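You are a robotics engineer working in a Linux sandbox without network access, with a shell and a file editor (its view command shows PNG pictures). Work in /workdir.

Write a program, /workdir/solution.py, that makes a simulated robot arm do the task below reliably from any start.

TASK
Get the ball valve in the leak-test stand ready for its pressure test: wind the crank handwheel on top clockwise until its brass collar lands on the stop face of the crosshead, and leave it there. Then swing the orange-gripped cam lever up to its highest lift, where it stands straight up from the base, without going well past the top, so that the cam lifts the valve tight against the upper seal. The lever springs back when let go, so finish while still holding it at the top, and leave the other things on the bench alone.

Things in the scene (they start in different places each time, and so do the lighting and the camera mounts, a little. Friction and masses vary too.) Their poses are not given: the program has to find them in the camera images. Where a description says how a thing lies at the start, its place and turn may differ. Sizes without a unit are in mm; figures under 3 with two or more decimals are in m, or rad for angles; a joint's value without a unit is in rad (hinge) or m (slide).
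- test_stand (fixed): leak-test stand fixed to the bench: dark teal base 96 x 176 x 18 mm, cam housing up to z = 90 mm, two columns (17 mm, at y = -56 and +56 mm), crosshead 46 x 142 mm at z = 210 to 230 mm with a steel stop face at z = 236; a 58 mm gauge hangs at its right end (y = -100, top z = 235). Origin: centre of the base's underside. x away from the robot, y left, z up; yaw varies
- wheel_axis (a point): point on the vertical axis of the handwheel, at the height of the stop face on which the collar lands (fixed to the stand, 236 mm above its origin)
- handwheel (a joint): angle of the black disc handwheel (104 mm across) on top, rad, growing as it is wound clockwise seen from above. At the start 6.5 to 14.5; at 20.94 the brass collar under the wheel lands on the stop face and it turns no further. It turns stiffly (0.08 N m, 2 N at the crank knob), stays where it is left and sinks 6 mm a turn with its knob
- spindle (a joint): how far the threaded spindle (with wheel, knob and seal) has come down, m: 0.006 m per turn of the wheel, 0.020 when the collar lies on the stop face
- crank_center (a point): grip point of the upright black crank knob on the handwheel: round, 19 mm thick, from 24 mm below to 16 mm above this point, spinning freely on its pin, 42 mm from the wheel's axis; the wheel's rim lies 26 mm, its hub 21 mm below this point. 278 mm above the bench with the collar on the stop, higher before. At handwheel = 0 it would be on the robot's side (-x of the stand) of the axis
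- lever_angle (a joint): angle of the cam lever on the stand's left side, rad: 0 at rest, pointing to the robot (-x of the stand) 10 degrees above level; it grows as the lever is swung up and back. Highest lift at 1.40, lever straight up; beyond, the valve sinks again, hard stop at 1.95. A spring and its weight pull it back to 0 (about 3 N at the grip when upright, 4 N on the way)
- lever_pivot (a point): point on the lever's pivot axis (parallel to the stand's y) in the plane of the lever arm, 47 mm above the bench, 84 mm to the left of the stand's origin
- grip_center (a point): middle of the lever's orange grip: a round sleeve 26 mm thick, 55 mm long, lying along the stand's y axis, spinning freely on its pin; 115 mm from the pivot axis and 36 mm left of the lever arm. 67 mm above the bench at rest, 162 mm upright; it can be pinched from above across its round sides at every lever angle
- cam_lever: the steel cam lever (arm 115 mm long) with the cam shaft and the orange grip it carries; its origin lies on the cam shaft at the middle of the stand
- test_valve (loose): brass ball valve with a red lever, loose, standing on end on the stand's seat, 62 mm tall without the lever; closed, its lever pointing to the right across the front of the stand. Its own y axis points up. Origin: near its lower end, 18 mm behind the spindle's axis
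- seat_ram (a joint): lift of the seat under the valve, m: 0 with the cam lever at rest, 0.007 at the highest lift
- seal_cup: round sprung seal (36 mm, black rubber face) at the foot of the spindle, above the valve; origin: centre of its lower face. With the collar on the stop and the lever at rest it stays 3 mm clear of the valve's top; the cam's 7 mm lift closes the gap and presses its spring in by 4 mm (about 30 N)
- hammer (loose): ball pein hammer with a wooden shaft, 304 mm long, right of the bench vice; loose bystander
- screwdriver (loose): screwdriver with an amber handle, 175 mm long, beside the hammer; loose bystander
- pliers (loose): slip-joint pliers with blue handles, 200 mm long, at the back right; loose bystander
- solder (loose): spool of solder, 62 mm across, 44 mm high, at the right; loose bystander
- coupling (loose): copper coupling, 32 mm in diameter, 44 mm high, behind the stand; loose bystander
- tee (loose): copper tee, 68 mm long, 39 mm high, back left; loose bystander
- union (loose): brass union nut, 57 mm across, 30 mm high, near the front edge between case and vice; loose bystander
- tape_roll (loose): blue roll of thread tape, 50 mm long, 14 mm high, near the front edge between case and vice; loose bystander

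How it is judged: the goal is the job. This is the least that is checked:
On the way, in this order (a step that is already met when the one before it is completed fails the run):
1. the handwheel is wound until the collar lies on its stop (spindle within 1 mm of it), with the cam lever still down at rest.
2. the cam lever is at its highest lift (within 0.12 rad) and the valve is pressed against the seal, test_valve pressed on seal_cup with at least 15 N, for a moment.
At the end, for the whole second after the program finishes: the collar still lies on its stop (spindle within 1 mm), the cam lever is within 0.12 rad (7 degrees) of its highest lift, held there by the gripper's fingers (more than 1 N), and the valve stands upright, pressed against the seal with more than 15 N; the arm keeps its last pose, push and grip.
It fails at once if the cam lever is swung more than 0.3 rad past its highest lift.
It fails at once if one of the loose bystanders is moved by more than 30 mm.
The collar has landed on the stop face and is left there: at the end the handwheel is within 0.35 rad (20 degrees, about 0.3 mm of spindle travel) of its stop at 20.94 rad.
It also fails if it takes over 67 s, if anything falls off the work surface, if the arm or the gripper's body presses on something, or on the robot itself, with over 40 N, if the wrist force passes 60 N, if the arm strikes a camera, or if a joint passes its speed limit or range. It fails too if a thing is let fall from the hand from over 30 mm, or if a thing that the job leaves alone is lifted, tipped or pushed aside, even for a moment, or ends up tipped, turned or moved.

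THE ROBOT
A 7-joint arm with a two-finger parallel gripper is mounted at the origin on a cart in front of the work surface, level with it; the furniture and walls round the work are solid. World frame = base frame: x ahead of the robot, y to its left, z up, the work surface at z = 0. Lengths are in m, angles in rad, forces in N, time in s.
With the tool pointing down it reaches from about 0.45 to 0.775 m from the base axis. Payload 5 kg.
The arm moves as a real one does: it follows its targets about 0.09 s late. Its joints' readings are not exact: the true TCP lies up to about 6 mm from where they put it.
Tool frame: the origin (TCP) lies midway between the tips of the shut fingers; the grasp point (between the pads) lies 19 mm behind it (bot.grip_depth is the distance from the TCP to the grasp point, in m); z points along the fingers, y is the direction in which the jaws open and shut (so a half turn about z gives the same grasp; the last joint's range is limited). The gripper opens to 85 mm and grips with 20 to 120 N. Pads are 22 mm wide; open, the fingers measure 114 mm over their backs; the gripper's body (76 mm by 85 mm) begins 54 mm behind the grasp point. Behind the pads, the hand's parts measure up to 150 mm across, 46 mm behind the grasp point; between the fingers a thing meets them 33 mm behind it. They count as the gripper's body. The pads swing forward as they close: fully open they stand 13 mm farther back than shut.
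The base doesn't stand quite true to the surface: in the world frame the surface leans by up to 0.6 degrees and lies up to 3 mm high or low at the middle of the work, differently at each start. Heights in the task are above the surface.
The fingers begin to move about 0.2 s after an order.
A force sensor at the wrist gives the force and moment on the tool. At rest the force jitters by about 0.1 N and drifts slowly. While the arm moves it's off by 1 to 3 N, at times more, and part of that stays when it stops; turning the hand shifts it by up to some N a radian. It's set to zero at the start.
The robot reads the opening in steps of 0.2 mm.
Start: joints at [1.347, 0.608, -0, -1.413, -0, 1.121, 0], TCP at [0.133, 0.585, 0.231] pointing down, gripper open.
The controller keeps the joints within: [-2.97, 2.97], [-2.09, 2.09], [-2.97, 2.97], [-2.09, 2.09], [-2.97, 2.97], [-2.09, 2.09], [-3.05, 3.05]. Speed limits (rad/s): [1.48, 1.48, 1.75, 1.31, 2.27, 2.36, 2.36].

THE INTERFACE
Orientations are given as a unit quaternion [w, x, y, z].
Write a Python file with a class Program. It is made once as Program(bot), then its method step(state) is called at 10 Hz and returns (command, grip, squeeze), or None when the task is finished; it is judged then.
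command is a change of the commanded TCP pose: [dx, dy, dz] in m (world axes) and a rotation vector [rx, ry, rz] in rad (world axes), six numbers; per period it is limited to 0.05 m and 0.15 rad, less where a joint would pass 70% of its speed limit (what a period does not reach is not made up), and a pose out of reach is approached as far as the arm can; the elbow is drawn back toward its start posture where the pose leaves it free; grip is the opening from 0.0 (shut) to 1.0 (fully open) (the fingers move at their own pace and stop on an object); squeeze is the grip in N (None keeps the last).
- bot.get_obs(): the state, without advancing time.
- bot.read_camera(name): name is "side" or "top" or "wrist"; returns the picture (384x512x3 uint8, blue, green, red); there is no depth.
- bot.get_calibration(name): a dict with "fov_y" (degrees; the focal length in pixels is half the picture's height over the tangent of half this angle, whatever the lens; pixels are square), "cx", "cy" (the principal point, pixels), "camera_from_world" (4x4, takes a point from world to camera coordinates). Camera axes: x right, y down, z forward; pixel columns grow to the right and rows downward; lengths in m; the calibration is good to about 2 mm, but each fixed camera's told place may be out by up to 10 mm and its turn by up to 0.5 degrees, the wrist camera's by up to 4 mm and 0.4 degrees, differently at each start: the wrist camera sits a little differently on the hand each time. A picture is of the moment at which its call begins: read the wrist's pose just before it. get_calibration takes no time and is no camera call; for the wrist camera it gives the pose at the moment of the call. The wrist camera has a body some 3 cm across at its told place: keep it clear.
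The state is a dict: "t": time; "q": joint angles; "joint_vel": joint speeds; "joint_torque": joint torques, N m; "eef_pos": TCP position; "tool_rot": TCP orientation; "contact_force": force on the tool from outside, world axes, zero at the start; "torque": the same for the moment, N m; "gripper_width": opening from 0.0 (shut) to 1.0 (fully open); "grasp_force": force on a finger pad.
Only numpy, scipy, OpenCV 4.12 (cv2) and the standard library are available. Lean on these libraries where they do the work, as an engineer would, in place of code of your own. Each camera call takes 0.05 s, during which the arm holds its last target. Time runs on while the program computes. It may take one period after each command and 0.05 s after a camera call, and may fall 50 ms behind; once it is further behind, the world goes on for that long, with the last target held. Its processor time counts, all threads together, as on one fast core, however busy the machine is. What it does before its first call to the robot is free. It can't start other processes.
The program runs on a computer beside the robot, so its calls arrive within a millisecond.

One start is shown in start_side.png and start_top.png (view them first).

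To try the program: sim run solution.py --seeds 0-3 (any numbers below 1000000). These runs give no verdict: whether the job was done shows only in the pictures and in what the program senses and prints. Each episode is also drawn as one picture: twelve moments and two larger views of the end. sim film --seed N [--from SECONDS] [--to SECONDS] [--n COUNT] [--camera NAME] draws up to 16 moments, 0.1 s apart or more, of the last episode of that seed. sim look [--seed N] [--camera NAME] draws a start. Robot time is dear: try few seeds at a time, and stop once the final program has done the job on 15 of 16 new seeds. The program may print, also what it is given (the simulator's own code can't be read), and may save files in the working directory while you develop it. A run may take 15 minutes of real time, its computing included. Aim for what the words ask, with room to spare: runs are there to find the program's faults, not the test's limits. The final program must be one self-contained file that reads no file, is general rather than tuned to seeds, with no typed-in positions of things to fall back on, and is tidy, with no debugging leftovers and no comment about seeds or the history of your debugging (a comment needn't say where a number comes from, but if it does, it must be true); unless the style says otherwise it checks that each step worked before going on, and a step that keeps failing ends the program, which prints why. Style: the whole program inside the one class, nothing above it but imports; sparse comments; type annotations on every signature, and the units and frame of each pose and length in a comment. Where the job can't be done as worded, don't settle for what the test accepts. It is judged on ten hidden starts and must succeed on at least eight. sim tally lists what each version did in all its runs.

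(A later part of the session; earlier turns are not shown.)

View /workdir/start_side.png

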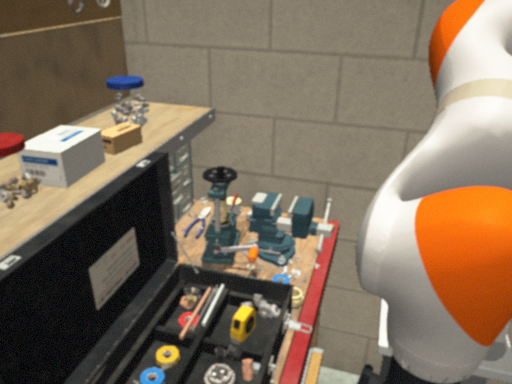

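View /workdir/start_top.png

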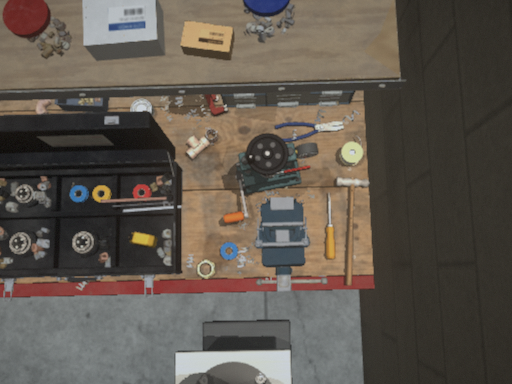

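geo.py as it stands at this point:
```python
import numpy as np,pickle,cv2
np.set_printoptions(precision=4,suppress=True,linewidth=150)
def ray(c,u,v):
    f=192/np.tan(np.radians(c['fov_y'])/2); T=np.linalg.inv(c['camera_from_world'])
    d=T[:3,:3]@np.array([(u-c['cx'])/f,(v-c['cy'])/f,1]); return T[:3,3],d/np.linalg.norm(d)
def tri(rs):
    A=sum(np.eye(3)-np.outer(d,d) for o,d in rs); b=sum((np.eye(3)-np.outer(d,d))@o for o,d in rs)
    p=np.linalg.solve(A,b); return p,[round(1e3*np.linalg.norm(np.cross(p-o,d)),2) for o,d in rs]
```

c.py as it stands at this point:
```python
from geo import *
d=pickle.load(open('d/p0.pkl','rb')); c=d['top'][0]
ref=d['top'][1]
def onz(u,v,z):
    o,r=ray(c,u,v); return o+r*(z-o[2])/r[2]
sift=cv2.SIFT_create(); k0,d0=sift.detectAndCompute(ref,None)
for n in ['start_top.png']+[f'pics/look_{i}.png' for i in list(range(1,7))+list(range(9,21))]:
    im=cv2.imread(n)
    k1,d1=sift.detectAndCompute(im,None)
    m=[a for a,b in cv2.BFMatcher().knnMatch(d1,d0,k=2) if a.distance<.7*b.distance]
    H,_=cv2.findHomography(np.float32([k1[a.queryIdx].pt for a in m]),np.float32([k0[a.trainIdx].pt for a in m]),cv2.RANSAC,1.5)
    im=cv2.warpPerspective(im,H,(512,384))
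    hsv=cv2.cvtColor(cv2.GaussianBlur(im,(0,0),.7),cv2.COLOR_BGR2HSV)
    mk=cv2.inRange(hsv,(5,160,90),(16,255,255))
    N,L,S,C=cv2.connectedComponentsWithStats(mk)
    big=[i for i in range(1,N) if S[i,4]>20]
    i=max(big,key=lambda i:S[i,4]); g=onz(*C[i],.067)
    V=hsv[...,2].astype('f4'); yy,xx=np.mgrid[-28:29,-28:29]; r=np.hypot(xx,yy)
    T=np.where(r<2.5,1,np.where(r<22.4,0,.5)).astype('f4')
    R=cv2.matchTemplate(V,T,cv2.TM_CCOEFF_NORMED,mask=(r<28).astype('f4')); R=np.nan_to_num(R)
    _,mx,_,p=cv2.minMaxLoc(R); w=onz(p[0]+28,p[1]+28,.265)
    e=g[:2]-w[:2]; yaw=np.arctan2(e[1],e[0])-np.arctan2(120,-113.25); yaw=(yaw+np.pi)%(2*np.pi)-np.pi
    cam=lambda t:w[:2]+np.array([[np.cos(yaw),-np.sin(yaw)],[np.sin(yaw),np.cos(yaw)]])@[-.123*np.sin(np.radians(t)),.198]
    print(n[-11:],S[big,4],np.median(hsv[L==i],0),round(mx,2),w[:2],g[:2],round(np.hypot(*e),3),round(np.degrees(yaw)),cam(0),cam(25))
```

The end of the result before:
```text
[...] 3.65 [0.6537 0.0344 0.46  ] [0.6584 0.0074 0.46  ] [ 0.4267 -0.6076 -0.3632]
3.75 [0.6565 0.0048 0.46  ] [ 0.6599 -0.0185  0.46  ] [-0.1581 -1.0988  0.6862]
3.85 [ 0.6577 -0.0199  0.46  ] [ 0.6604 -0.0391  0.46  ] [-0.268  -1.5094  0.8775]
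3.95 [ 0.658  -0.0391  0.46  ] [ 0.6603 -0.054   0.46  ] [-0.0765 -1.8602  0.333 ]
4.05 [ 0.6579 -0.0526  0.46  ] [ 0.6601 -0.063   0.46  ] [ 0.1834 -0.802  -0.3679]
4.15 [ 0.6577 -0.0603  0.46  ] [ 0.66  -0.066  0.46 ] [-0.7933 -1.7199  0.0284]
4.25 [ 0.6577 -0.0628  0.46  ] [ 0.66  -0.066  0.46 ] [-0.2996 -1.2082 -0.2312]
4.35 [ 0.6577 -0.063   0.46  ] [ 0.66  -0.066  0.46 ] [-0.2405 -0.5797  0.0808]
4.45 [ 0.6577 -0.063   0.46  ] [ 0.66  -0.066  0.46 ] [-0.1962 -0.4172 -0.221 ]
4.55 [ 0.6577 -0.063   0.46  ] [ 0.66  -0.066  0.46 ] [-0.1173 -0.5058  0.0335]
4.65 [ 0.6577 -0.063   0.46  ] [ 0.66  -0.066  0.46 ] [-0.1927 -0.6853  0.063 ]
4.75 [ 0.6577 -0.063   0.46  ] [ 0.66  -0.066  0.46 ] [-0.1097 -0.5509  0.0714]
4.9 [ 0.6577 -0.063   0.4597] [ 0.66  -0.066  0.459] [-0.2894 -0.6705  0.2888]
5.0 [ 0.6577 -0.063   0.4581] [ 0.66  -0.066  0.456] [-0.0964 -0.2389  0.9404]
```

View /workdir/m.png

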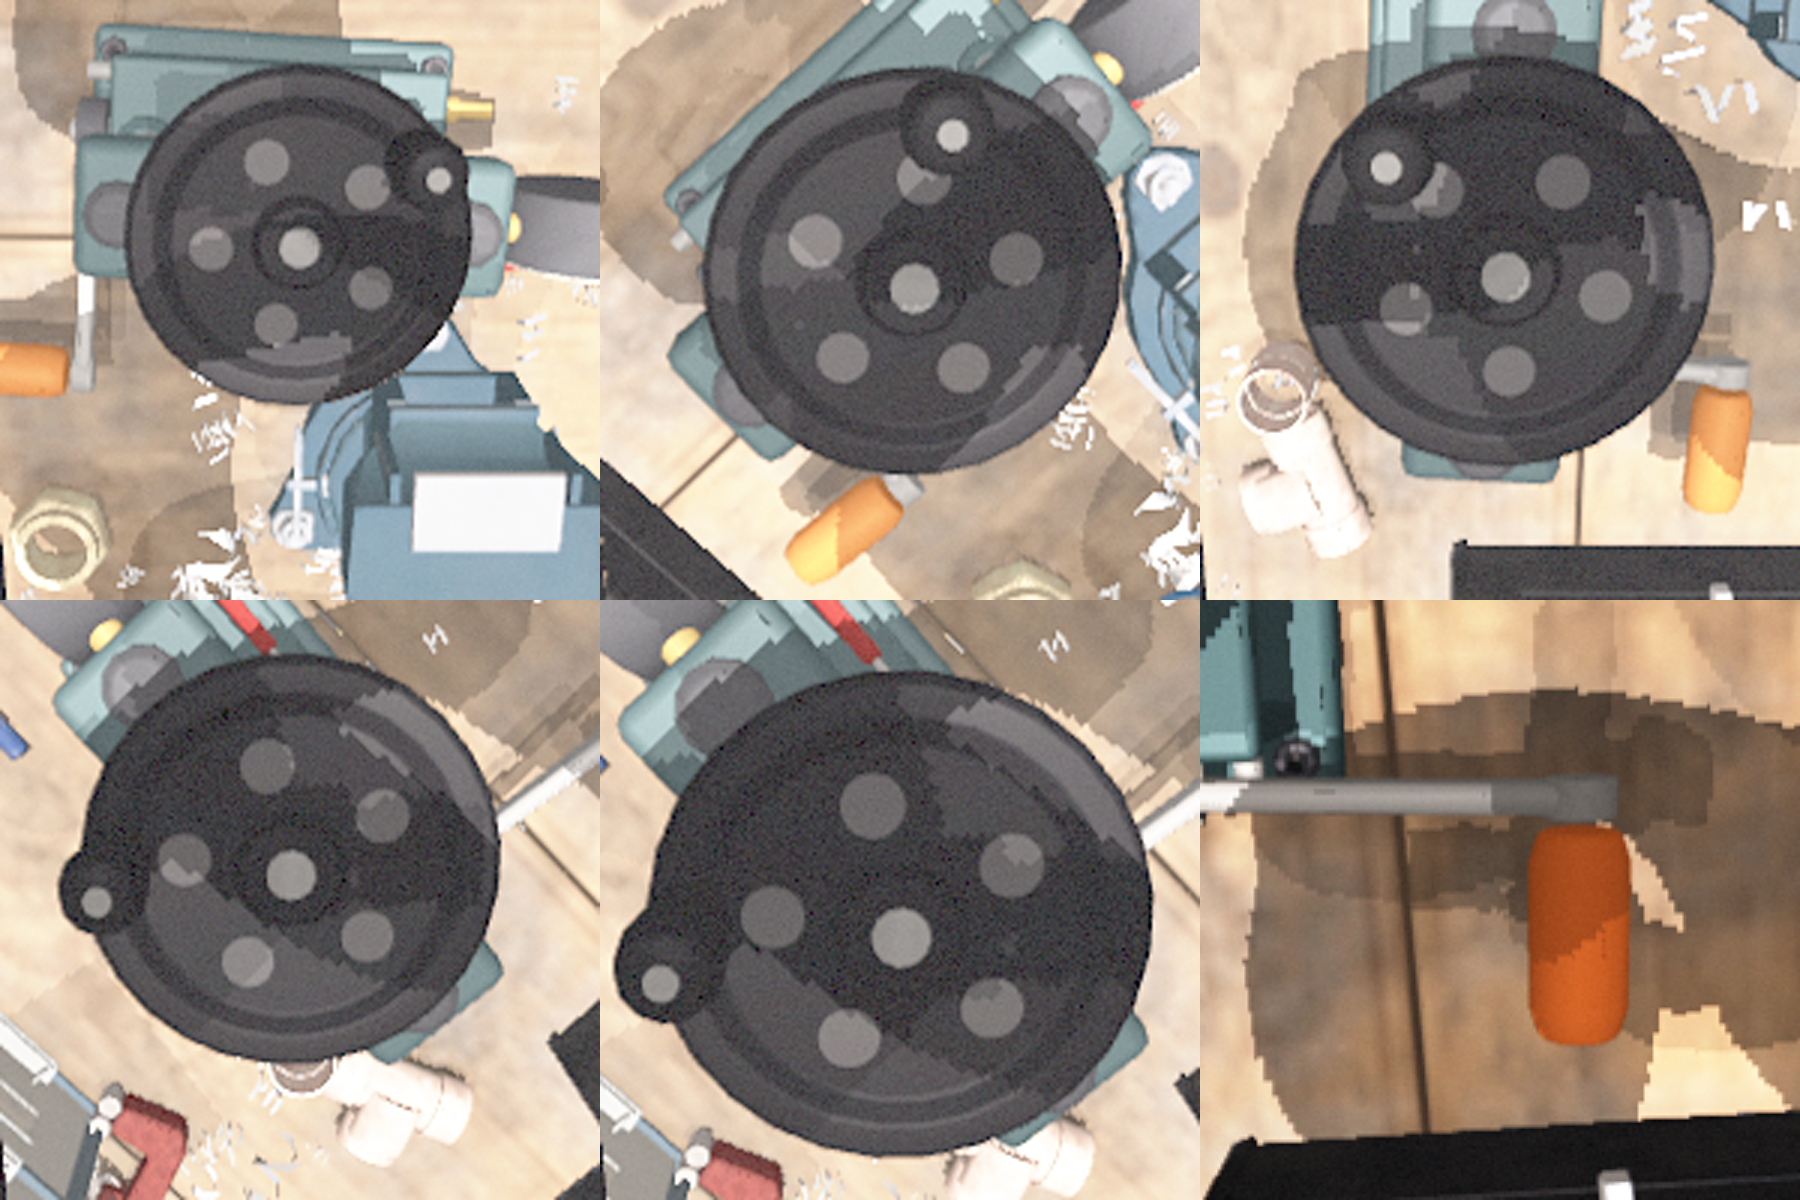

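```bash
cd /workdir; cat > t.py <<'E'
from geo import *
v,l=pickle.load(open('d/p1.pkl','rb'))
def tr(n,*a): print(n,tri([ray(v[i][1],u-512*((i-1)%3),w-384*((i-1)//3)) for i,u,w in a]))
z=lambda i,u,w:(i,(u-600*((i-1)%3))/3+180-.33+512*((i-1)%3),(w-600*((i-1)//3))/3+85-.33+384*((i-1)//3))
tr('hub',z(1,299,247),z(2,914,288),z(3,1506,277),z(4,290,875),z(5,901,937))
tr('knob',z(1,438,179),z(2,953,135),z(3,1386,167),z(4,96,902),z(5,660,983))
tr('dot',z(1,211,249),z(2,843,357),z(3,1509,371),z(4,383,815),z(5,1012,865))
tr('grip',(1,183,207),(3,1375,235),(4,405,533),(5,932,541),(6,1302,527),(7,286,938),(8,828,937))
tr('anvilL',(1,318,244),(2,952,162),(3,1429,98),)
tr('jawL',(1,295,316),(8,935,1000),)
for i,(u,w) in [(7,(286,170)),(7,(240,170)),(7,(400,60)),(3,(351,245)),(3,(351,225)),(3,(320,250)),(0,(225,192)),(0,(215,170))]:
    print(i,np.median(cv2.cvtColor(v[i][2],cv2.COLOR_BGR2HSV)[w-2:w+3,u-2:u+3].reshape(-1,3),0))
cv2.imwrite('m.png',np.hstack([cv2.cvtColor(cv2.GaussianBlur(v[i][2],(0,0),.8),cv2.COLOR_BGR2HSV)[...,1] for i in (0,3,7)]))
E
python3 t.py
```

View /workdir/m.png

```text
hub (array([ 0.6557, -0.0669,  0.2745]), [np.float64(1.05), np.float64(0.51), np.float64(0.21), np.float64(0.63), np.float64(0.78)])
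knob (array([ 0.6821, -0.0994,  0.3133]), [np.float64(1.0), np.float64(0.47), np.float64(0.33), np.float64(0.52), np.float64(0.76)])
dot (array([ 0.6402, -0.0368,  0.2142]), [np.float64(2.67), np.float64(8.55), np.float64(17.63), np.float64(12.83), np.float64(10.23)])
grip (array([0.5514, 0.0594, 0.0805]), [np.float64(0.32), np.float64(2.23), np.float64(0.42), np.float64(1.48), np.float64(0.19), np.float64(1.49), np.float64(2.24)])
anvilL (array([ 0.5872, -0.1251,  0.2883]), [np.float64(23.9), np.float64(27.16), np.float64(8.21)])
jawL (array([ 0.4693, -0.0768,  0.1759]), [np.float64(31.02), np.float64(31.02)])
7 [ 10. 210. 171.]
7 [ 13. 108. 156.]
7 [ 14.  99. 216.]
3 [ 23. 173. 255.]
3 [ 11. 207. 234.]
3 [ 21.  77. 250.]
0 [ 16.  93. 149.]
0 [89. 54. 90.]
```

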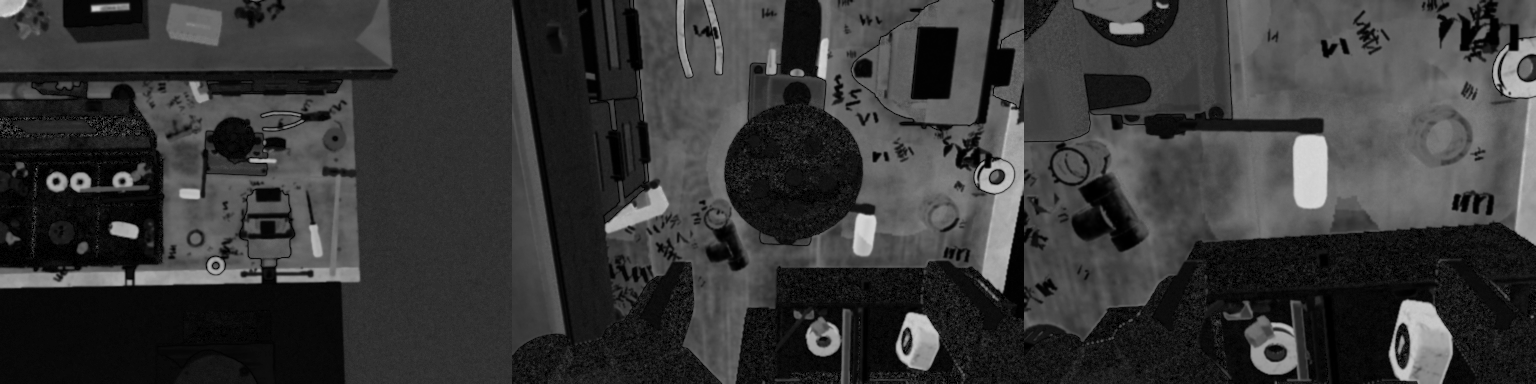

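```bash
cd /workdir; cat > solution.py <<'E'
from collections.abc import Generator
from typing import Any

import cv2
import numpy as np
from scipy.optimize import least_squares
from scipy.spatial.transform import Rotation


class Program:
    """Winds the handwheel onto its stop, then swings the cam lever up and holds it.

    Units are m, rad, N and s. Points are in the world frame unless marked otherwise.
    A hand's heading is the world azimuth of tool x, the side that carries the camera.
    """

    Order = tuple[np.ndarray, float, float]
    Steps = Generator[Order, None, Any]
    # BGR picture, 3x3 intrinsics (px), 4x4 camera_from_world (m)
    View = tuple[np.ndarray, np.ndarray, np.ndarray]

    DT = 0.1
    UP = np.array([0.0, 0.0, 1.0])

    # Stand: lengths in m, heights above the bench
    CRANK_RADIUS = 0.042
    WHEEL_RADIUS = 0.052
    KNOB_WIDTH = 0.019
    HUB_HEIGHT = 0.268  # hub cap, halfway through the range of starts
    KNOB_OVER_HUB = 0.038  # knob cap above hub cap
    LEAD = 0.006 / (2 * np.pi)  # m per rad
    STOP_ANGLE = 20.94
    START_RANGE = (6.5, 14.5)
    LEVER_LENGTH = 0.115
    LEVER_REST = np.radians(10.0)  # above level
    LEVER_TOP = 1.40
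    SLEEVE_WIDTH = 0.026
    SLEEVE_LENGTH = 0.055
    SLEEVE_AT_REST = np.array([-LEVER_LENGTH * np.cos(LEVER_REST), 0.120, 0.067])  # stand frame

    # Hand: lengths in m
    JAW_SPAN = 0.085
    APPROACH_GAP = 0.056
    SQUEEZE = 30.0  # N
    TRAVEL_HEIGHT = 0.45  # world z of the TCP, clear of the case lid
    HOVER_HEIGHT = 0.21  # world z of the TCP over the sleeve
    LANE_MIDDLE = 0.02  # world y midway between the vice and the case
    LEAN = np.radians(22.0)  # towards the robot, keeps the camera off the wheel

    # Contact
    COMPLIANCE = 3e-5  # m given way per N and period
    STOP_FORCE = 12.0  # N
    FORCE_LIMIT = 28.0  # N
    ATTEMPTS = 3

    def __init__(self, bot: Any) -> None:
        self.bot = bot
        self.state = bot.get_obs()
        # Commanded TCP pose (m, world frame) and jaw gap (m)
        self.position = np.array(self.state["eef_pos"])
        self.rotation = Rotation.from_quat(self.state["tool_rot"], scalar_first=True)
        self.gap = self.JAW_SPAN
        self.force_bias = np.zeros(3)
        # Correction of the wrist camera's told pose: shift (m), rotation vector; camera frame
        self.mount = np.zeros(6)
        # Scene estimate: hub cap, knob cap, sleeve centre (m, world frame)
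        self.hub = np.zeros(3)
        self.knob = np.zeros(3)
        self.sleeve = np.zeros(3)
        self.side = 1.0  # +1: the wrist camera rides on the left of the hand, -1: on the right
        self.plan = self.job()

    def step(self, state: dict[str, Any]) -> Order | None:
        self.state = state
        try:
            return next(self.plan, None)
        except RuntimeError as error:
            print(f"Stopped at {state['t']:.1f} s: {error}")
            return None

    # ------------------------------------------------------------------ the job

    def job(self) -> Steps:
        yield from self.retry("finding the stand", self.find_stand)
        yield from self.move(self.at_height(self.position, self.TRAVEL_HEIGHT), speed=0.3)
        yield from self.retry("winding the handwheel", self.wind_wheel)
        yield from self.retry("raising the lever", self.raise_lever)
        print("Collar on its stop, lever held at the top.")

    def retry(self, name: str, attempt: Any) -> Steps:
        """Each attempt returns None on success, or else what went wrong."""
        for _ in range(self.ATTEMPTS):
            fault = yield from attempt()
            if fault is None:
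                return
            print(f"{name}: {fault}")
        raise RuntimeError(f"{name} failed {self.ATTEMPTS} times")

    def wind_wheel(self) -> Steps:
        fault = yield from self.survey()
        if fault:
            return fault
        # The fingertips reach 28 mm down the knob, which keeps them 9 mm above the hub.
        grasp = self.knob - 0.029 * self.UP
        above = self.knob + 0.025 * self.UP
        self.gap = self.APPROACH_GAP
        yield from self.move(above)
        fault = yield from self.grasp(grasp, self.KNOB_WIDTH)
        if not fault:
            fault = yield from self.crank()
        yield from self.release()
        yield from self.move(self.at_height(self.position, above[2] + 0.01))
        return fault

    def crank(self) -> Steps:
        """Turn the held knob clockwise, creeping wherever the stop could be."""
        start = self.azimuth(self.knob - self.hub)
        # TCP circle centre (m, world frame) at the starting height
        centre = self.position - self.CRANK_RADIUS * self.level(start)
        to_stop = start - (self.stand_yaw() + np.pi - self.STOP_ANGLE)
        stops = to_stop % (2 * np.pi) + 2 * np.pi * np.arange(-1, 3)
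        stops = stops[stops < self.STOP_ANGLE - self.START_RANGE[0] - self.wound + 0.3]
        turned, rate = 0.0, 0.0
        while turned < stops[-1] + 0.3:
            outward = self.level(start - turned)
            forward = np.cross(outward, self.UP)
            force = self.force()
            distance = np.abs(stops - turned).min()
            if -force @ forward > self.STOP_FORCE and distance < 0.25:
                break
            fault = self.holding_fault(self.KNOB_WIDTH)
            if fault:
                self.wound += turned
                return fault
            centre += self.give_way(force - (force @ forward) * forward)
            rate = min(rate + 0.2, 1.2, 0.14 + 2.5 * max(distance - 0.12, 0.0))
            turned += rate * self.DT
            offset = self.CRANK_RADIUS * self.level(start - turned) - self.LEAD * turned * self.UP
            yield self.order(centre + offset)
        else:
            self.wound += turned
            return "no stop was felt"
        self.wound += turned
        yield from self.settle(4)
        if -self.force() @ forward < self.STOP_FORCE / 2:
            return "the resistance at the stop did not last"
        yield from self.relax(6)
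        return None

    def raise_lever(self) -> Steps:
        yaw = self.stand_yaw()
        upright = self.pointing_down(yaw + self.side * np.pi / 2)
        self.gap = self.JAW_SPAN
        yield from self.move(self.at_height(self.sleeve, self.position[2]), upright)
        yield from self.move(self.at_height(self.sleeve, self.HOVER_HEIGHT))
        yield from self.settle(4)
        view = self.look("wrist")
        pixel = self.find_sleeve(view, self.sleeve)
        if pixel is None:
            return "the orange grip is not in view"
        self.sleeve = self.onto_plane(view, pixel[None], self.sleeve[2])[0]
        yaw = self.stand_yaw()
        upright = self.pointing_down(yaw + self.side * np.pi / 2)
        # 4 mm outboard of the middle leaves more room between the hand and the crosshead.
        grasp = self.sleeve + 0.004 * self.level(yaw + np.pi / 2) - (self.bot.grip_depth - 0.002) * self.UP
        self.gap = self.APPROACH_GAP
        yield from self.move(grasp + 0.055 * self.UP, upright)
        fault = yield from self.grasp(grasp, self.SLEEVE_WIDTH)
        if not fault:
            fault = yield from self.swing(yaw)
        if fault:
            yield from self.release()
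            yield from self.move(self.at_height(self.position, self.HOVER_HEIGHT))
        return fault

    def swing(self, yaw: float) -> Steps:
        """Carry the held sleeve to the top of its arc; on a fault, carry it back down."""
        back, left = self.level(yaw), self.level(yaw + np.pi / 2)
        upright = self.rotation
        reach = self.bot.grip_depth * np.array([0.0, 0.0, 1.0])  # grasp point to TCP, tool frame

        def spoke(angle: float) -> np.ndarray:
            return self.UP * np.sin(self.LEVER_REST + angle) - back * np.cos(self.LEVER_REST + angle)

        # Centre of the grasp point's arc (m, world frame)
        pivot = self.position - upright.apply(reach) - self.LEVER_LENGTH * spoke(0.0)

        def follow(angle: float) -> Program.Order:
            force, outward = self.force(), spoke(angle)
            pivot[:] += self.give_way((force @ outward) * outward + (force @ left) * left)
            hand = Rotation.from_rotvec(-left * self.LEAN * angle / self.LEVER_TOP) * upright
            return self.order(pivot + self.LEVER_LENGTH * outward + hand.apply(reach), hand)

        angles = np.r_[self.LEVER_TOP * self.ease(55), np.full(8, self.LEVER_TOP)]
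        for done, angle in enumerate(angles, 1):
            yield follow(angle)
            fault = self.holding_fault(self.SLEEVE_WIDTH)
            if fault:
                for lower in angles[:done][::-1]:
                    yield follow(lower)
                return fault
        arm = self.state["eef_pos"] - self.rotation.apply(reach) - pivot
        if abs(np.arctan2(arm @ back, arm[2])) > 0.05:
            raise RuntimeError("the arm did not bring the lever to the top")
        return None

    # ------------------------------------------------------------------ contact

    def force(self) -> np.ndarray:
        return self.state["contact_force"] - self.force_bias

    def give_way(self, force: np.ndarray) -> np.ndarray:
        """Shift (m, world frame) that eases the force in one period."""
        return np.clip(self.COMPLIANCE * force, -0.001, 0.001)

    def holding_fault(self, width: float) -> str | None:
        gap = self.state["gripper_width"] * self.JAW_SPAN
        if abs(gap - width) > 0.005 or self.state["grasp_force"] < 3.0:
            return f"nothing {width * 1000:.0f} mm thick in the jaws (gap {gap * 1000:.0f} mm)"
        if np.linalg.norm(self.force()) > self.FORCE_LIMIT:
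            return f"blocked, force {np.round(self.force())} N"
        return None

    def grasp(self, target: np.ndarray, width: float) -> Steps:
        """Lower the TCP to target (m, world frame) and pinch a thing of this width (m)."""
        yield from self.settle(3)
        self.force_bias = np.array(self.state["contact_force"])
        start = self.position
        for share in self.ease(14):
            if np.linalg.norm(self.force()) > 8.0:
                yield from self.move(start)
                return "the fingers met something on the way down"
            yield self.order(start + share * (target - start))
        yield from self.settle(3)
        self.force_bias = np.array(self.state["contact_force"])
        self.gap = 0.0
        yield from self.relax(14)
        return self.holding_fault(width)

    def relax(self, periods: int) -> Steps:
        for _ in range(periods):
            yield self.order(self.position + self.give_way(self.force()))

    def release(self) -> Steps:
        self.gap = self.APPROACH_GAP
        for _ in range(20):
            yield self.order(self.position)
            if self.state["gripper_width"] * self.JAW_SPAN > self.APPROACH_GAP - 0.008:
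                return
        raise RuntimeError("the gripper does not open")

    # ------------------------------------------------------------------ motion

    def order(self, position: np.ndarray, rotation: Rotation | None = None) -> Order:
        """Command a TCP pose (m, world frame)."""
        rotation = self.rotation if rotation is None else rotation
        change = np.r_[position - self.position, (rotation * self.rotation.inv()).as_rotvec()]
        self.position, self.rotation = position, rotation
        return change, self.gap / self.JAW_SPAN, self.SQUEEZE

    def move(self, target: np.ndarray, rotation: Rotation | None = None, speed: float = 0.15) -> Steps:
        """Take the TCP to target (m, world frame) on an arc round the base, at a mean speed (m/s)."""
        rotation = self.rotation if rotation is None else rotation
        first = self.rotation
        turn = (rotation * first.inv()).as_rotvec()
        start, end = (np.array([np.hypot(p[0], p[1]), self.azimuth(p), p[2]]) for p in (self.position, target))
        length = np.linalg.norm((end - start) * [1.0, max(start[0], end[0]), 1.0])
        duration = max(length / speed, np.linalg.norm(turn) / 0.85, 0.6)
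        for share in self.ease(int(np.ceil(duration / self.DT))):
            radius, bearing, height = start + share * (end - start)
            position = radius * self.level(bearing) + height * self.UP
            yield self.order(position, Rotation.from_rotvec(share * turn) * first)
            if np.linalg.norm(self.force()) > self.FORCE_LIMIT:
                raise RuntimeError("the hand ran into something")

    def settle(self, periods: int) -> Steps:
        for _ in range(periods):
            yield self.order(self.position)

    # ------------------------------------------------------------------ geometry

    @staticmethod
    def ease(count: int) -> np.ndarray:
        return 0.5 - 0.5 * np.cos(np.pi * np.arange(1, count + 1) / count)

    @staticmethod
    def level(azimuth: float) -> np.ndarray:
        return np.array([np.cos(azimuth), np.sin(azimuth), 0.0])

    @staticmethod
    def azimuth(vector: np.ndarray) -> float:
        return float(np.arctan2(vector[1], vector[0]))

    @staticmethod
    def at_height(point: np.ndarray, height: float) -> np.ndarray:
        return np.array([point[0], point[1], height])

    @staticmethod
    def pointing_down(heading: float) -> Rotation:
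        return Rotation.from_euler("xz", [np.pi, heading])

    def stand_yaw(self) -> float:
        yaw = self.azimuth(self.sleeve - self.hub) - self.azimuth(self.SLEEVE_AT_REST)
        return (yaw + np.pi) % (2 * np.pi) - np.pi

    # ------------------------------------------------------------------ vision

    def look(self, name: str) -> View:
        calibration = self.bot.get_calibration(name)
        picture = self.bot.read_camera(name)
        focal = picture.shape[0] / 2 / np.tan(np.radians(calibration["fov_y"]) / 2)
        intrinsics = np.array([[focal, 0, calibration["cx"]], [0, focal, calibration["cy"]], [0, 0, 1]])
        view = (picture, intrinsics, np.array(calibration["camera_from_world"]))
        return self.remounted(view, self.mount) if name == "wrist" else view

    @staticmethod
    def remounted(view: View, mount: np.ndarray) -> View:
        correction = np.eye(4)
        correction[:3, :3] = cv2.Rodrigues(mount[3:])[0]
        correction[:3, 3] = mount[:3]
        return view[0], view[1], correction @ view[2]

    @staticmethod
    def project(view: View, point: np.ndarray) -> np.ndarray:
        pixel = view[1] @ view[2][:3] @ np.r_[point, 1.0]
        return pixel[:2] / pixel[2]

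    @staticmethod
    def plane_to_picture(view: View, height: float) -> np.ndarray:
        """Homography from world x, y (m) on the level plane at this height (m) to pixels."""
        return view[1] @ view[2][:3] @ np.array([[1, 0, 0], [0, 1, 0], [0, 0, height], [0, 0, 1]])

    def onto_plane(self, view: View, pixels: np.ndarray, height: float) -> np.ndarray:
        inverse = np.linalg.inv(self.plane_to_picture(view, height))
        flat = cv2.perspectiveTransform(pixels.reshape(-1, 1, 2).astype(float), inverse)[:, 0]
        return np.c_[flat, np.full(len(flat), height)]

    def plan_view(self, view: View, centre: np.ndarray, half: float, cell: float) -> tuple[np.ndarray, np.ndarray]:
        """Log brightness on a level square round centre, and each cell's point (m, world frame)."""
        count = round(half / cell)
        offsets = cell * np.arange(-count, count + 1)
        x, y = np.meshgrid(centre[0] + offsets, centre[1] + offsets)
        pixels = cv2.perspectiveTransform(np.dstack([x, y]), self.plane_to_picture(view, centre[2]))
        grey = cv2.cvtColor(view[0], cv2.COLOR_BGR2GRAY).astype(np.float32)
        flat = cv2.remap(grey, pixels.astype(np.float32), None, cv2.INTER_LINEAR, borderMode=cv2.BORDER_REPLICATE)
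        return np.log(flat + 10.0), np.dstack([x, y, np.full_like(x, centre[2])])

    def sleeve_candidates(self, view: View, height: float) -> list[tuple[np.ndarray, np.ndarray]]:
        """Centre pixel and world point (m) of each orange patch the size of the lever's grip."""
        hsv = cv2.cvtColor(cv2.GaussianBlur(view[0], (0, 0), 0.7), cv2.COLOR_BGR2HSV)
        mask = cv2.inRange(hsv, (4, 150, 50), (28, 255, 255))
        mask = cv2.morphologyEx(mask, cv2.MORPH_OPEN, np.ones((3, 3), np.uint8))
        found = []
        for contour in cv2.findContours(mask, cv2.RETR_EXTERNAL, cv2.CHAIN_APPROX_SIMPLE)[0]:
            if cv2.contourArea(contour) < 50:
                continue
            outline = self.onto_plane(view, contour, height)[:, :2].astype(np.float32)
            middle, sides, _ = cv2.minAreaRect(outline)
            if abs(max(sides) - self.SLEEVE_LENGTH) < 0.012 and abs(min(sides) - self.SLEEVE_WIDTH) < 0.009:
                point = np.r_[middle, height]
                found.append((self.project(view, point), point))
        return found

    def find_sleeve(self, view: View, near: np.ndarray) -> np.ndarray | None:
        for pixel, point in self.sleeve_candidates(view, near[2]):
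            if np.linalg.norm(point - near) < 0.04:
                return pixel
        return None

    def find_wheel(self, view: View, near: np.ndarray, half: float, cell: float) -> tuple[np.ndarray, np.ndarray]:
        """How well each point (m, world frame) round near fits a dark disc with a bright middle."""
        flat, points = self.plan_view(view, near, half + 0.064, cell)
        count = round(0.064 / cell)
        radius = cell * np.hypot(*np.mgrid[-count : count + 1, -count : count + 1])
        template = np.select([radius < 0.006, radius < self.WHEEL_RADIUS], [1.0, 0.0], 0.7).astype(np.float32)
        fit = cv2.matchTemplate(flat, template, cv2.TM_CCOEFF_NORMED)
        return fit, points[count:-count, count:-count]

    def find_cap(self, view: View, near: np.ndarray, size: float, ring: float, slack: float) -> np.ndarray | None:
        """Pixel of the bright cap of radius size that lies ring +- slack from near (m, world frame)."""
        cell = 0.0005
        flat, points = self.plan_view(view, near, ring + slack + 0.012, cell)
        count = round((size + 0.004) / cell)
        y, x = cell * np.mgrid[-count : count + 1, -count : count + 1]
        radius, sector = np.hypot(x, y), np.floor(np.arctan2(y, x) / (np.pi / 4)) % 8

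        def mean(region: np.ndarray) -> np.ndarray:
            return cv2.filter2D(flat, -1, (region / region.sum()).astype(np.float32))

        # A cap outshines its surround on every side, which larger patches and edges do not.
        surround = (radius > size + 0.001) & (radius < size + 0.003)
        brightest = np.max([mean(surround & (sector == k)) for k in range(8)], axis=0)
        contrast = mean(radius < size) - brightest
        contrast[np.abs(np.linalg.norm(points - near, axis=2) - ring) > slack] = 0.0
        peak = np.unravel_index(contrast.argmax(), contrast.shape)
        if contrast[peak] < 0.25:
            return None
        close = np.linalg.norm(points - points[peak], axis=2) < size + 0.002
        weight = np.clip((flat[close] - brightest[peak]) / contrast[peak] - 0.4, 0.0, 0.4)
        return self.project(view, weight @ points[close] / weight.sum())

    def find_stand(self) -> Steps:
        """Rough hub and sleeve from the top camera: a wheel at the right distance from an orange grip."""
        yield from self.settle(1)
        view = self.look("top")
        best = 0.4
        for _, sleeve in self.sleeve_candidates(view, self.SLEEVE_AT_REST[2]):
            fit, points = self.find_wheel(view, self.at_height(sleeve, self.HUB_HEIGHT - 0.005), 0.19, 0.002)
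            distance = np.linalg.norm(points[..., :2] - sleeve[:2], axis=2)
            fit[np.abs(distance - np.linalg.norm(self.SLEEVE_AT_REST[:2])) > 0.015] = 0.0
            if fit.max() > best:
                best = fit.max()
                self.hub = self.at_height(points.reshape(-1, 3)[fit.argmax()], self.HUB_HEIGHT)
                self.sleeve = sleeve
        if not self.hub.any():
            return "no orange grip with a handwheel beside it in the top picture"
        self.side = 1.0 if self.sleeve[1] < self.LANE_MIDDLE else -1.0
        return None

    def sightings(self, view: View) -> list[np.ndarray | None]:
        """Pixels of the hub cap, the knob cap and the sleeve in a wrist view."""
        fit, points = self.find_wheel(view, self.hub, 0.04, 0.001)
        hub = self.find_cap(view, points.reshape(-1, 3)[fit.argmax()], 0.0058, 0.0, 0.008)
        knob = None
        if hub is not None:
            axis = self.onto_plane(view, hub, self.hub[2])[0] + self.KNOB_OVER_HUB * self.UP
            knob = self.find_cap(view, axis, 0.0032, self.CRANK_RADIUS, 0.005)
        return [hub, knob, self.find_sleeve(view, self.sleeve)]

    def survey(self) -> Steps:
        """Look at the stand with the hand turned three ways, which also reveals the camera's mount error."""
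        self.gap = self.JAW_SPAN
        self.mount = np.zeros(6)
        towards_sleeve = self.at_height(self.sleeve - self.hub, 0.0)
        views = []
        for heading, share, height in ((0.0, 0.3, self.TRAVEL_HEIGHT), (1.15, 0.25, 0.40), (2.3, 0.0, 0.37)):
            hand = self.pointing_down(self.azimuth(self.hub) + self.side * heading)
            yield from self.move(self.at_height(self.hub + share * towards_sleeve, height), hand, speed=0.26)
            yield from self.settle(4)
            self.position = np.array(self.state["eef_pos"])
            views.append(self.look("wrist"))
        return self.fit_scene(views)

    def fit_scene(self, views: list[View]) -> str | None:
        """Fit the stand's known geometry and the camera mount to what the views show."""
        seen = [self.sightings(view) for view in views]
        for index, (name, needed) in enumerate((("hub cap", 2), ("crank knob", 2), ("orange grip", 1))):
            if sum(pixels[index] is not None for pixels in seen) < needed:
                return f"the {name} is seen in too few wrist pictures"
        view, pixels = next((v, p) for v, p in zip(views, seen) if p[1] is not None)
        hub = self.onto_plane(view, pixels[0], self.hub[2])[0]
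        knob = self.onto_plane(view, pixels[1], self.hub[2] + self.KNOB_OVER_HUB)[0]
        sleeve_reach = np.linalg.norm(self.SLEEVE_AT_REST[:2])

        def reprojection(x: np.ndarray) -> np.ndarray:
            points, errors = x[:9].reshape(3, 3), []
            for view, pixels in zip(views, seen):
                view = self.remounted(view, x[9:])
                for point, pixel, noise in zip(points, pixels, (0.3, 0.3, 1.0)):
                    if pixel is not None:
                        errors.append((self.project(view, point) - pixel) / noise)
            return np.concatenate(errors)

        def residuals(x: np.ndarray) -> np.ndarray:
            hub, knob, sleeve = x[:9].reshape(3, 3)
            shape = [
                (np.linalg.norm((knob - hub)[:2]) - self.CRANK_RADIUS) / 0.0002,
                (knob[2] - hub[2] - self.KNOB_OVER_HUB) / 0.001,
                (np.linalg.norm((sleeve - hub)[:2]) - sleeve_reach) / 0.0015,
                (hub[2] - sleeve[2] - self.HUB_HEIGHT + self.SLEEVE_AT_REST[2]) / 0.004,
                (sleeve[2] - self.SLEEVE_AT_REST[2]) / 0.004,
            ]
            return np.r_[reprojection(x), shape, x[9:12] / 0.0025, x[12:] / 0.005]

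        fit = least_squares(residuals, np.r_[hub, knob, self.sleeve, np.zeros(6)], x_scale=0.001)
        if np.abs(fit.fun).max() > 6.0:
            return "the wrist pictures disagree"
        self.hub, self.knob, self.sleeve = fit.x[:9].reshape(3, 3)
        self.mount = fit.x[9:]
        return None
E
sed -i 's/^        self.plan = self.job()/        self.wound = 0.0  # rad the wheel has been turned so far\n&/' solution.py
cat > off.py <<'E'
from geo import *
import solution,time
from solution import Program
v,l=pickle.load(open('d/p1.pkl','rb'))
class Bot:
    grip_depth=.0187
    def get_obs(s): return v[0][0]
    def get_calibration(s,n): return s.v[1]
    def read_camera(s,n): return s.v[2]
ls=solution.least_squares
def spy(*a,**k):
    r=ls(*a,**k); print('res',r.fun.round(1)); return r
solution.least_squares=spy
b=Bot()
def top(p,x):
    b.v=x; g=p.find_stand()
    try:
        while 1: next(g)
    except StopIteration as e: return e.value
for n in ['start_top.png']+[f'pics/look_{i}.png' for i in list(range(1,7))+list(range(9,21))]:
    p=Program(b); t=time.process_time(); r=top(p,(0,v[0][1],cv2.imread(n))); t=time.process_time()-t
    vw=p.look('top'); f,_=p.find_wheel(vw,p.hub-[0,0,.005],.004,.002)
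    print(n,r,p.hub,p.sleeve,round(np.degrees(p.stand_yaw())),len(p.sleeve_candidates(vw,.067)),f.max(),round(t,3))
for idx in ([1,2,4],[1,3,5],[1,2,3,4,5,6,7,8,9]):
    p=Program(b); top(p,v[0]); vs=[]
    for i in idx: b.v=v[i]; vs.append(p.look('wrist'))
    if len(idx)>3:
        for w in vs: print(p.sightings(w))
    t=time.process_time(); print(p.fit_scene(vs),p.hub,p.knob,p.sleeve,p.mount,np.degrees(p.stand_yaw()),time.process_time()-t)
E
python3 off.py
```

```text
start_top.png None [ 0.617  -0.1433  0.268 ] [ 0.489  -0.0553  0.067 ] 12 2 0.59385973 0.498
pics/look_1.png None [ 0.6467 -0.1485  0.268 ] [0.5907 0.0035 0.067 ] -23 2 0.73721385 0.066
pics/look_2.png None [ 0.6391 -0.0938  0.268 ] [ 0.4991 -0.0158  0.067 ] 18 2 0.69547004 0.034
pics/look_3.png None [ 0.6332 -0.1363  0.268 ] [ 0.4972 -0.0563  0.067 ] 16 2 0.6756392 0.029
pics/look_4.png None [ 0.6257 -0.0356  0.268 ] [0.4737 0.0084 0.067 ] 31 2 0.50659674 0.031
pics/look_5.png None [ 0.6199 -0.1235  0.268 ] [0.5179 0.0025 0.067 ] -4 2 0.70027137 0.03
pics/look_6.png None [ 0.6277 -0.1144  0.268 ] [ 0.5117 -0.0084  0.067 ] 4 2 0.6519355 0.031
pics/look_9.png None [ 0.6345 -0.066   0.268 ] [0.5085 0.028  0.067 ] 10 2 0.5080811 0.029
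pics/look_10.png None [ 0.6578 -0.0644  0.268 ] [0.5538 0.0616 0.067 ] -4 1 0.53541875 0.027
pics/look_11.png None [ 0.6513 -0.1467  0.268 ] [ 0.5813 -0.0027  0.067 ] -17 2 0.6464176 0.031
pics/look_12.png None [0.4984 0.3309 0.268 ] [0.4584 0.1849 0.067 ] 121 2 0.4726198 0.035
pics/look_13.png None [ 0.6409 -0.1163  0.268 ] [ 0.5109 -0.0283  0.067 ] 13 2 0.7375011 0.029
pics/look_14.png None [ 0.6055 -0.0438  0.268 ] [0.4595 0.0322 0.067 ] 19 1 0.7659436 0.03
pics/look_15.png None [ 0.6524 -0.1003  0.268 ] [0.5804 0.0377 0.067 ] -16 2 0.55542743 0.035
pics/look_16.png None [ 0.6438 -0.0993  0.268 ] [ 0.5198 -0.0053  0.067 ] 9 2 0.62924385 0.033
pics/look_17.png None [ 0.6285 -0.2008  0.268 ] [ 0.5405 -0.0668  0.067 ] -10 1 0.77601296 0.027
pics/look_18.png None [ 0.6441 -0.164   0.268 ] [ 0.5661 -0.026   0.067 ] -14 2 0.53958166 0.033
pics/look_19.png None [ 0.6132 -0.0789  0.268 ] [ 0.4712 -0.0129  0.067 ] 22 2 0.55365753 0.034
pics/look_20.png None [0.4926 0.3525 0.268 ] [0.4586 0.2045 0.067 ] 124 2 0.50070554 0.036
res [ 0.5 -0.3 -0.3 -0.3 -0.4 -0.2  0.3  0.4 -0.1  0.3 -0.1 -0.2 -0.1  0.4 -0.  -0.4 -0.5 -0.5  0.3  0.8  0.6 -0.1  0.9 -0.4 -0.1 -0.6 -1.   0.2  0.1]
None [ 0.6553 -0.0671  0.2713] [ 0.6819 -0.0997  0.3101] [0.5501 0.0612 0.0707] [-0.0009 -0.0002 -0.0016 -0.0051  0.001   0.0005] -3.9942903354885946 0.9932379370000004
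res [ 0.7  0.1 -0.3  0.  -0.7 -0.4 -0.   0.2 -0.2  0.1 -0.3 -0.4  0.1  0.2  0.  -0.3 -0.1 -0.6  0.2  0.8  0.6 -0.3  1.1 -0.4  0.1 -0.7 -0.7  0.3  0.1]
None [ 0.6552 -0.0672  0.2713] [ 0.6818 -0.0997  0.3101] [0.5503 0.0614 0.0715] [-0.0011  0.0003 -0.0017 -0.0037  0.0014  0.0007] -4.1326504426573285 1.035970947
[array([279.3375, 167.4018]), array([325.8378, 144.6172]), array([183.0496, 207.4694])]
[array([284.3783, 180.9576]), array([297.1704, 129.7042]), array([260.4757, 261.8627])]
[array([281.5457, 177.1415]), array([241.6341, 140.5259]), array([351.9025, 234.9314])]
[array([276.5944, 176.4183]), array([211.8045, 185.3532]), array([404.338 , 149.8943])]
[array([279.9975, 197.2313]), array([199.6635, 212.6221]), array([420.546 , 158.3307])]
[None, None, array([278.6316, 143.9801])]
[None, None, array([285.9672, 172.5112])]
[None, None, array([316.0384, 168.5693])]
[None, None, array([297.2322, 155.8626])]
res [ 0.8 -0.4 -0.1 -0.3 -0.1 -0.2  0.4  0.4 -0.3  0.6  0.2 -0.1 -0.   0.1 -0.2 -0.  -0.1 -0.4 -0.1  0.3 -0.4 -0.1 -0.2 -0.3  0.3  0.1  0.1 -0.5 -0.1
 -0.5 -0.3  0.1  0.2 -0.1 -1.   0.  -0.5  0.3  0.   1.  -0.1 -0.7  1.4 -0.4  0.  -0.9 -0.9  0.3  0.6]
None [ 0.6553 -0.0671  0.2708] [ 0.6819 -0.0996  0.3098] [0.5505 0.0603 0.0727] [-0.0011  0.0001 -0.0023 -0.0045  0.0017  0.0028] -3.901949330518264 1.9751244270000008
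```

```bash
cd /workdir; python3 - <<'E'
s=open('solution.py').read()
s=s.replace('''    def sleeve_candidates(self, view: View, height: float) -> list[tuple[np.ndarray, np.ndarray]]:
        """Centre pixel and world point (m) of each orange patch the size of the lever's grip."""''','''    def sleeve_candidates(self, view: View, height: float, max_hue: int) -> list[np.ndarray]:
        """Centre (m, world frame) of each orange patch that at this height (m) has the grip's size."""''')
s=s.replace("(28, 255, 255)","(max_hue, 255, 255)")
s=s.replace('''                point = np.r_[middle, height]
                found.append((self.project(view, point), point))
''','''                found.append(np.r_[middle, height])
''')
s=s.replace('''        for pixel, point in self.sleeve_candidates(view, near[2]):
            if np.linalg.norm(point - near) < 0.04:
                return pixel
''','''        """Pixel of the grip expected at near (m, world frame); glare can turn it yellow in the wrist view."""
        for point in self.sleeve_candidates(view, near[2], 30):
            if np.linalg.norm(point - near) < 0.04:
                return self.project(view, point)
''')
s=s.replace("for _, sleeve in self.sleeve_candidates(view, self.SLEEVE_AT_REST[2]):","for sleeve in self.sleeve_candidates(view, self.SLEEVE_AT_REST[2], 19):")
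s=s.replace('''            distance = np.linalg.norm(points[..., :2] - sleeve[:2], axis=2)
            fit[np.abs(distance - np.linalg.norm(self.SLEEVE_AT_REST[:2])) > 0.015] = 0.0
''','''            spokes, nominal = sleeve[:2] - points[..., :2], self.SLEEVE_AT_REST[:2]
            fit[np.abs(np.linalg.norm(spokes, axis=2) - np.linalg.norm(nominal)) > 0.015] = 0.0
            fit[spokes @ nominal < 0.5 * nominal @ nominal] = 0.0  # the lever would face away from the robot
''')
s=s.replace("best = 0.4","best = 0.35")
s=s.replace("        self.bot = bot\n","        cv2.setNumThreads(1)\n        self.bot = bot\n")
open('solution.py','w').write(s)
E
sed -i 's/(vw,.067)/(vw,.067,19)/' off.py; OPENBLAS_NUM_THREADS=1 python3 off.py | cut -c1-200
cat > dev_tail.py <<'E'


import pickle, os, time
_Base = Program
class Program(_Base):
    def __init__(s, bot):
        np.set_printoptions(precision=4, suppress=True, linewidth=200)
        s.L = []; s.V = []; s.ph = ''
        super().__init__(bot)
    def look(s, name):
        v = super().look(name); s.V.append((name, v)); return v
    def fit_scene(s, views):
        h0 = s.hub.copy(); r = super().fit_scene(views)
        print('fit', r, 'coarse', h0, 'hub', s.hub, 'knob', s.knob, 'sleeve', s.sleeve, 'mount', s.mount, 'yaw', round(np.degrees(s.stand_yaw()), 1), 'side', s.side)
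        return r
    def sightings(s, v):
        r = super().sightings(v)
        if any(x is None for x in r): print('missing', r)
        return r
    def step(s, st):
        r = super().step(st)
        g = s.plan; n = []
        while g is not None and hasattr(g, 'gi_code'):
            n.append(g.gi_code.co_name)
            if g.gi_frame and n[-1] == 'crank': s.cr = {k: g.gi_frame.f_locals.get(k) for k in ('turned', 'stops', 'centre')}
            g = g.gi_yieldfrom
        ph = '/'.join(n[2:])
        s.L.append((st, s.position.copy(), s.force(), ph))
        if r is None:
            print('end', round(st['t'], 1), getattr(s, 'cr', None), 'sleeve', s.sleeve, 'F', s.force(), 'q', st['q'])
            for key in ('grasp', 'crank', 'swing'):
                F = [np.linalg.norm(f) for _, _, f, p in s.L if key in p]
                if F: print(key, 'maxF', round(max(F), 1), 'median', round(np.median(F), 1), end='; ')
            print()
            import hashlib
            name = 'd/r_' + hashlib.md5(s.V[0][1][2].tobytes()).hexdigest()[:5] + '.pkl'
            pickle.dump((s.L, s.V), open(name, 'wb')); print(name)
        return r
E
cat > plot.py <<'E'
import sys,pickle,numpy as np
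np.set_printoptions(precision=1,suppress=True,linewidth=200)
L,V=pickle.load(open(sys.argv[1],'rb')); k=int(sys.argv[2]); last=None
for i,(st,p,f,ph) in enumerate(L):
    if ph!=last or (any(x in ph for x in sys.argv[3:]) and i%k==0):
        print(f"{st['t']:.1f}",ph,st['eef_pos']*1e3,(p-st['eef_pos'])*1e3,f,f"w{st['gripper_width']*85:.1f} g{st['grasp_force']:.0f}")
    last=ph
E
cat solution.py dev_tail.py > dev.py; time sim run dev.py --seeds 7
```

```text
start_top.png None [ 0.617  -0.1433  0.268 ] [ 0.489  -0.0553  0.067 ] 12 1 0.59385973 0.033
pics/look_1.png None [ 0.6467 -0.1485  0.268 ] [0.5907 0.0035 0.067 ] -23 1 0.73721385 0.03
pics/look_2.png None [ 0.6391 -0.0938  0.268 ] [ 0.4991 -0.0158  0.067 ] 18 1 0.69547004 0.029
pics/look_3.png None [ 0.6332 -0.1363  0.268 ] [ 0.4972 -0.0563  0.067 ] 16 1 0.6756392 0.03
pics/look_4.png None [ 0.6257 -0.0356  0.268 ] [0.4737 0.0084 0.067 ] 31 1 0.50659674 0.03
pics/look_5.png None [ 0.6199 -0.1235  0.268 ] [0.5179 0.0025 0.067 ] -4 1 0.70027137 0.029
pics/look_6.png None [ 0.6277 -0.1144  0.268 ] [ 0.5117 -0.0084  0.067 ] 4 1 0.6519355 0.033
pics/look_9.png None [ 0.6345 -0.066   0.268 ] [0.5085 0.028  0.067 ] 10 1 0.5080811 0.03
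pics/look_10.png None [ 0.6578 -0.0644  0.268 ] [0.5538 0.0616 0.067 ] -4 1 0.53541875 0.029
pics/look_11.png None [ 0.6513 -0.1467  0.268 ] [ 0.5813 -0.0027  0.067 ] -17 1 0.6464176 0.042
pics/look_12.png None [ 0.6441 -0.1612  0.268 ] [ 0.5321 -0.0512  0.067 ] 2 2 0.4009264 0.163
pics/look_13.png None [ 0.6409 -0.1163  0.268 ] [ 0.5109 -0.0283  0.067 ] 13 1 0.7375011 0.019
pics/look_14.png None [ 0.6055 -0.0438  0.268 ] [0.4595 0.0322 0.067 ] 19 1 0.7659436 0.02
pics/look_15.png None [ 0.6524 -0.1003  0.268 ] [0.5804 0.0377 0.067 ] -16 1 0.55542743 0.019
pics/look_16.png None [ 0.6438 -0.0993  0.268 ] [ 0.5198 -0.0053  0.067 ] 9 1 0.62924385 0.018
pics/look_17.png None [ 0.6285 -0.2008  0.268 ] [ 0.5405 -0.0668  0.067 ] -10 1 0.77601296 0.019
pics/look_18.png None [ 0.6441 -0.164   0.268 ] [ 0.5661 -0.026   0.067 ] -14 1 0.53958166 0.019
pics/look_19.png None [ 0.6132 -0.0789  0.268 ] [ 0.4712 -0.0129  0.067 ] 22 1 0.55365753 0.019
pics/look_20.png None [ 0.6683 -0.1008  0.268 ] [0.5803 0.0352 0.067 ] -10 1 0.49322626 0.019
res [ 0.5 -0.3 -0.3 -0.3 -0.4 -0.2  0.3  0.4 -0.1  0.3 -0.1 -0.2 -0.1  0.4 -0.  -0.4 -0.5 -0.5  0.3  0.8  0.6 -0.1  0.9 -0.4 -0.1 -0.6 -1.   0.2  0.1]
None [ 0.6553 -0.0671  0.2713] [ 0.6819 -0.0997  0.3101] [0.5501 0.0612 0.0707] [-0.0009 -0.0002 -0.0016 -0.0051  0.001   0.0005] -3.9942903354885946 1.146891437
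res [ 0.7  0.1 -0.3  0.  -0.7 -0.4 -0.   0.2 -0.2  0.1 -0.3 -0.4  0.1  0.2  0.  -0.3 -0.1 -0.6  0.2  0.8  0.6 -0.3  1.1 -0.4  0.1 -0.7 -0.7  0.3  0.1]
None [ 0.6552 -0.0672  0.2713] [ 0.6818 -0.0997  0.3101] [0.5503 0.0614 0.0715] [-0.0011  0.0003 -0.0017 -0.0037  0.0014  0.0007] -4.1326504426573285 1.297295938
[array([279.3375, 167.4018]), array([325.8378, 144.6172]), array([183.0496, 207.4694])]
[array([284.3783, 180.9576]), array([297.1704, 129.7042]), array([260.4757, 261.8627])]
[array([281.5457, 177.1415]), array([241.6341, 140.5259]), array([351.9025, 234.9314])]
[array([276.5944, 176.4183]), array([211.8045, 185.3532]), array([404.338 , 149.8943])]
[array([279.9975, 197.2313]), array([199.6635, 212.6221]), array([420.546 , 158.3307])]
[None, None, array([278.6316, 143.9801])]
[None, None, array([285.9672, 172.5112])]
[None, None, array([316.0384, 168.5693])]
[None, None, array([297.2322, 155.8626])]
res [ 0.8 -0.4 -0.1 -0.3 -0.1 -0.2  0.4  0.4 -0.3  0.6  0.2 -0.1 -0.   0.1 -0.2 -0.  -0.1 -0.4 -0.1  0.3 -0.4 -0.1 -0.2 -0.3  0.3  0.1  0.1 -0.5 -0.1
 -0.5 -0.3  0.1  0.2 -0.1 -1.   0.  -0.5  0.3  0.   1.  -0.1 -0.7  1.4 -0.4  0.  -0.9 -0.9  0.3  0.6]
None [ 0.6553 -0.0671  0.2708] [ 0.6819 -0.0996  0.3098] [0.5505 0.0603 0.0727] [-0.0011  0.0001 -0.0023 -0.0045  0.0017  0.0028] -3.901949330518264 2.8228847890000006
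seed 7: ran (42.57 s, 0.52 s of it while the program computed)
  peaks (forces smoothed over 0.04 s; joint_speed as a share of its limit): {'wrist_N': 16.82, 'joint_speed': 0.6}
  printed:
    fit None coarse [ 0.6578 -0.0644  0.268 ] hub [ 0.6552 -0.0671  0.2711] knob [ 0.6818 -0.0997  0.31  ] sleeve [0.55   0.0612 0.0713] mount [-0.0009  0.0002 -0.0017 -0.004   0.0009  0.0016] yaw -4.0 side -1.0
    Collar on its stop, lever held at the top.
    end 41.3 {'turned': np.float64(10.749731309518268), 'stops': array([-1.8678,  4.4154, 10.6986]), 'centre': array([ 0.6549, -0.0676,  0.2818])} sleeve [0.5505 0.0606 0.0713] F [-3.29    0.3036  0.2266] q [ 0.1594  0.6662 -0.0627 -1.6149 -0.0664  0.4851  1.8109]
    grasp maxF 5.5 median 0.6; crank maxF 17.7 median 3.1; swing maxF 6.3 median 4.2; 
    d/r_97342.pkl
seed 7 drawn, picture: /workdir/pics/film_3_7.png
1 run

real	4m38.853s
user	0m0.038s
sys	0m0.007s
```

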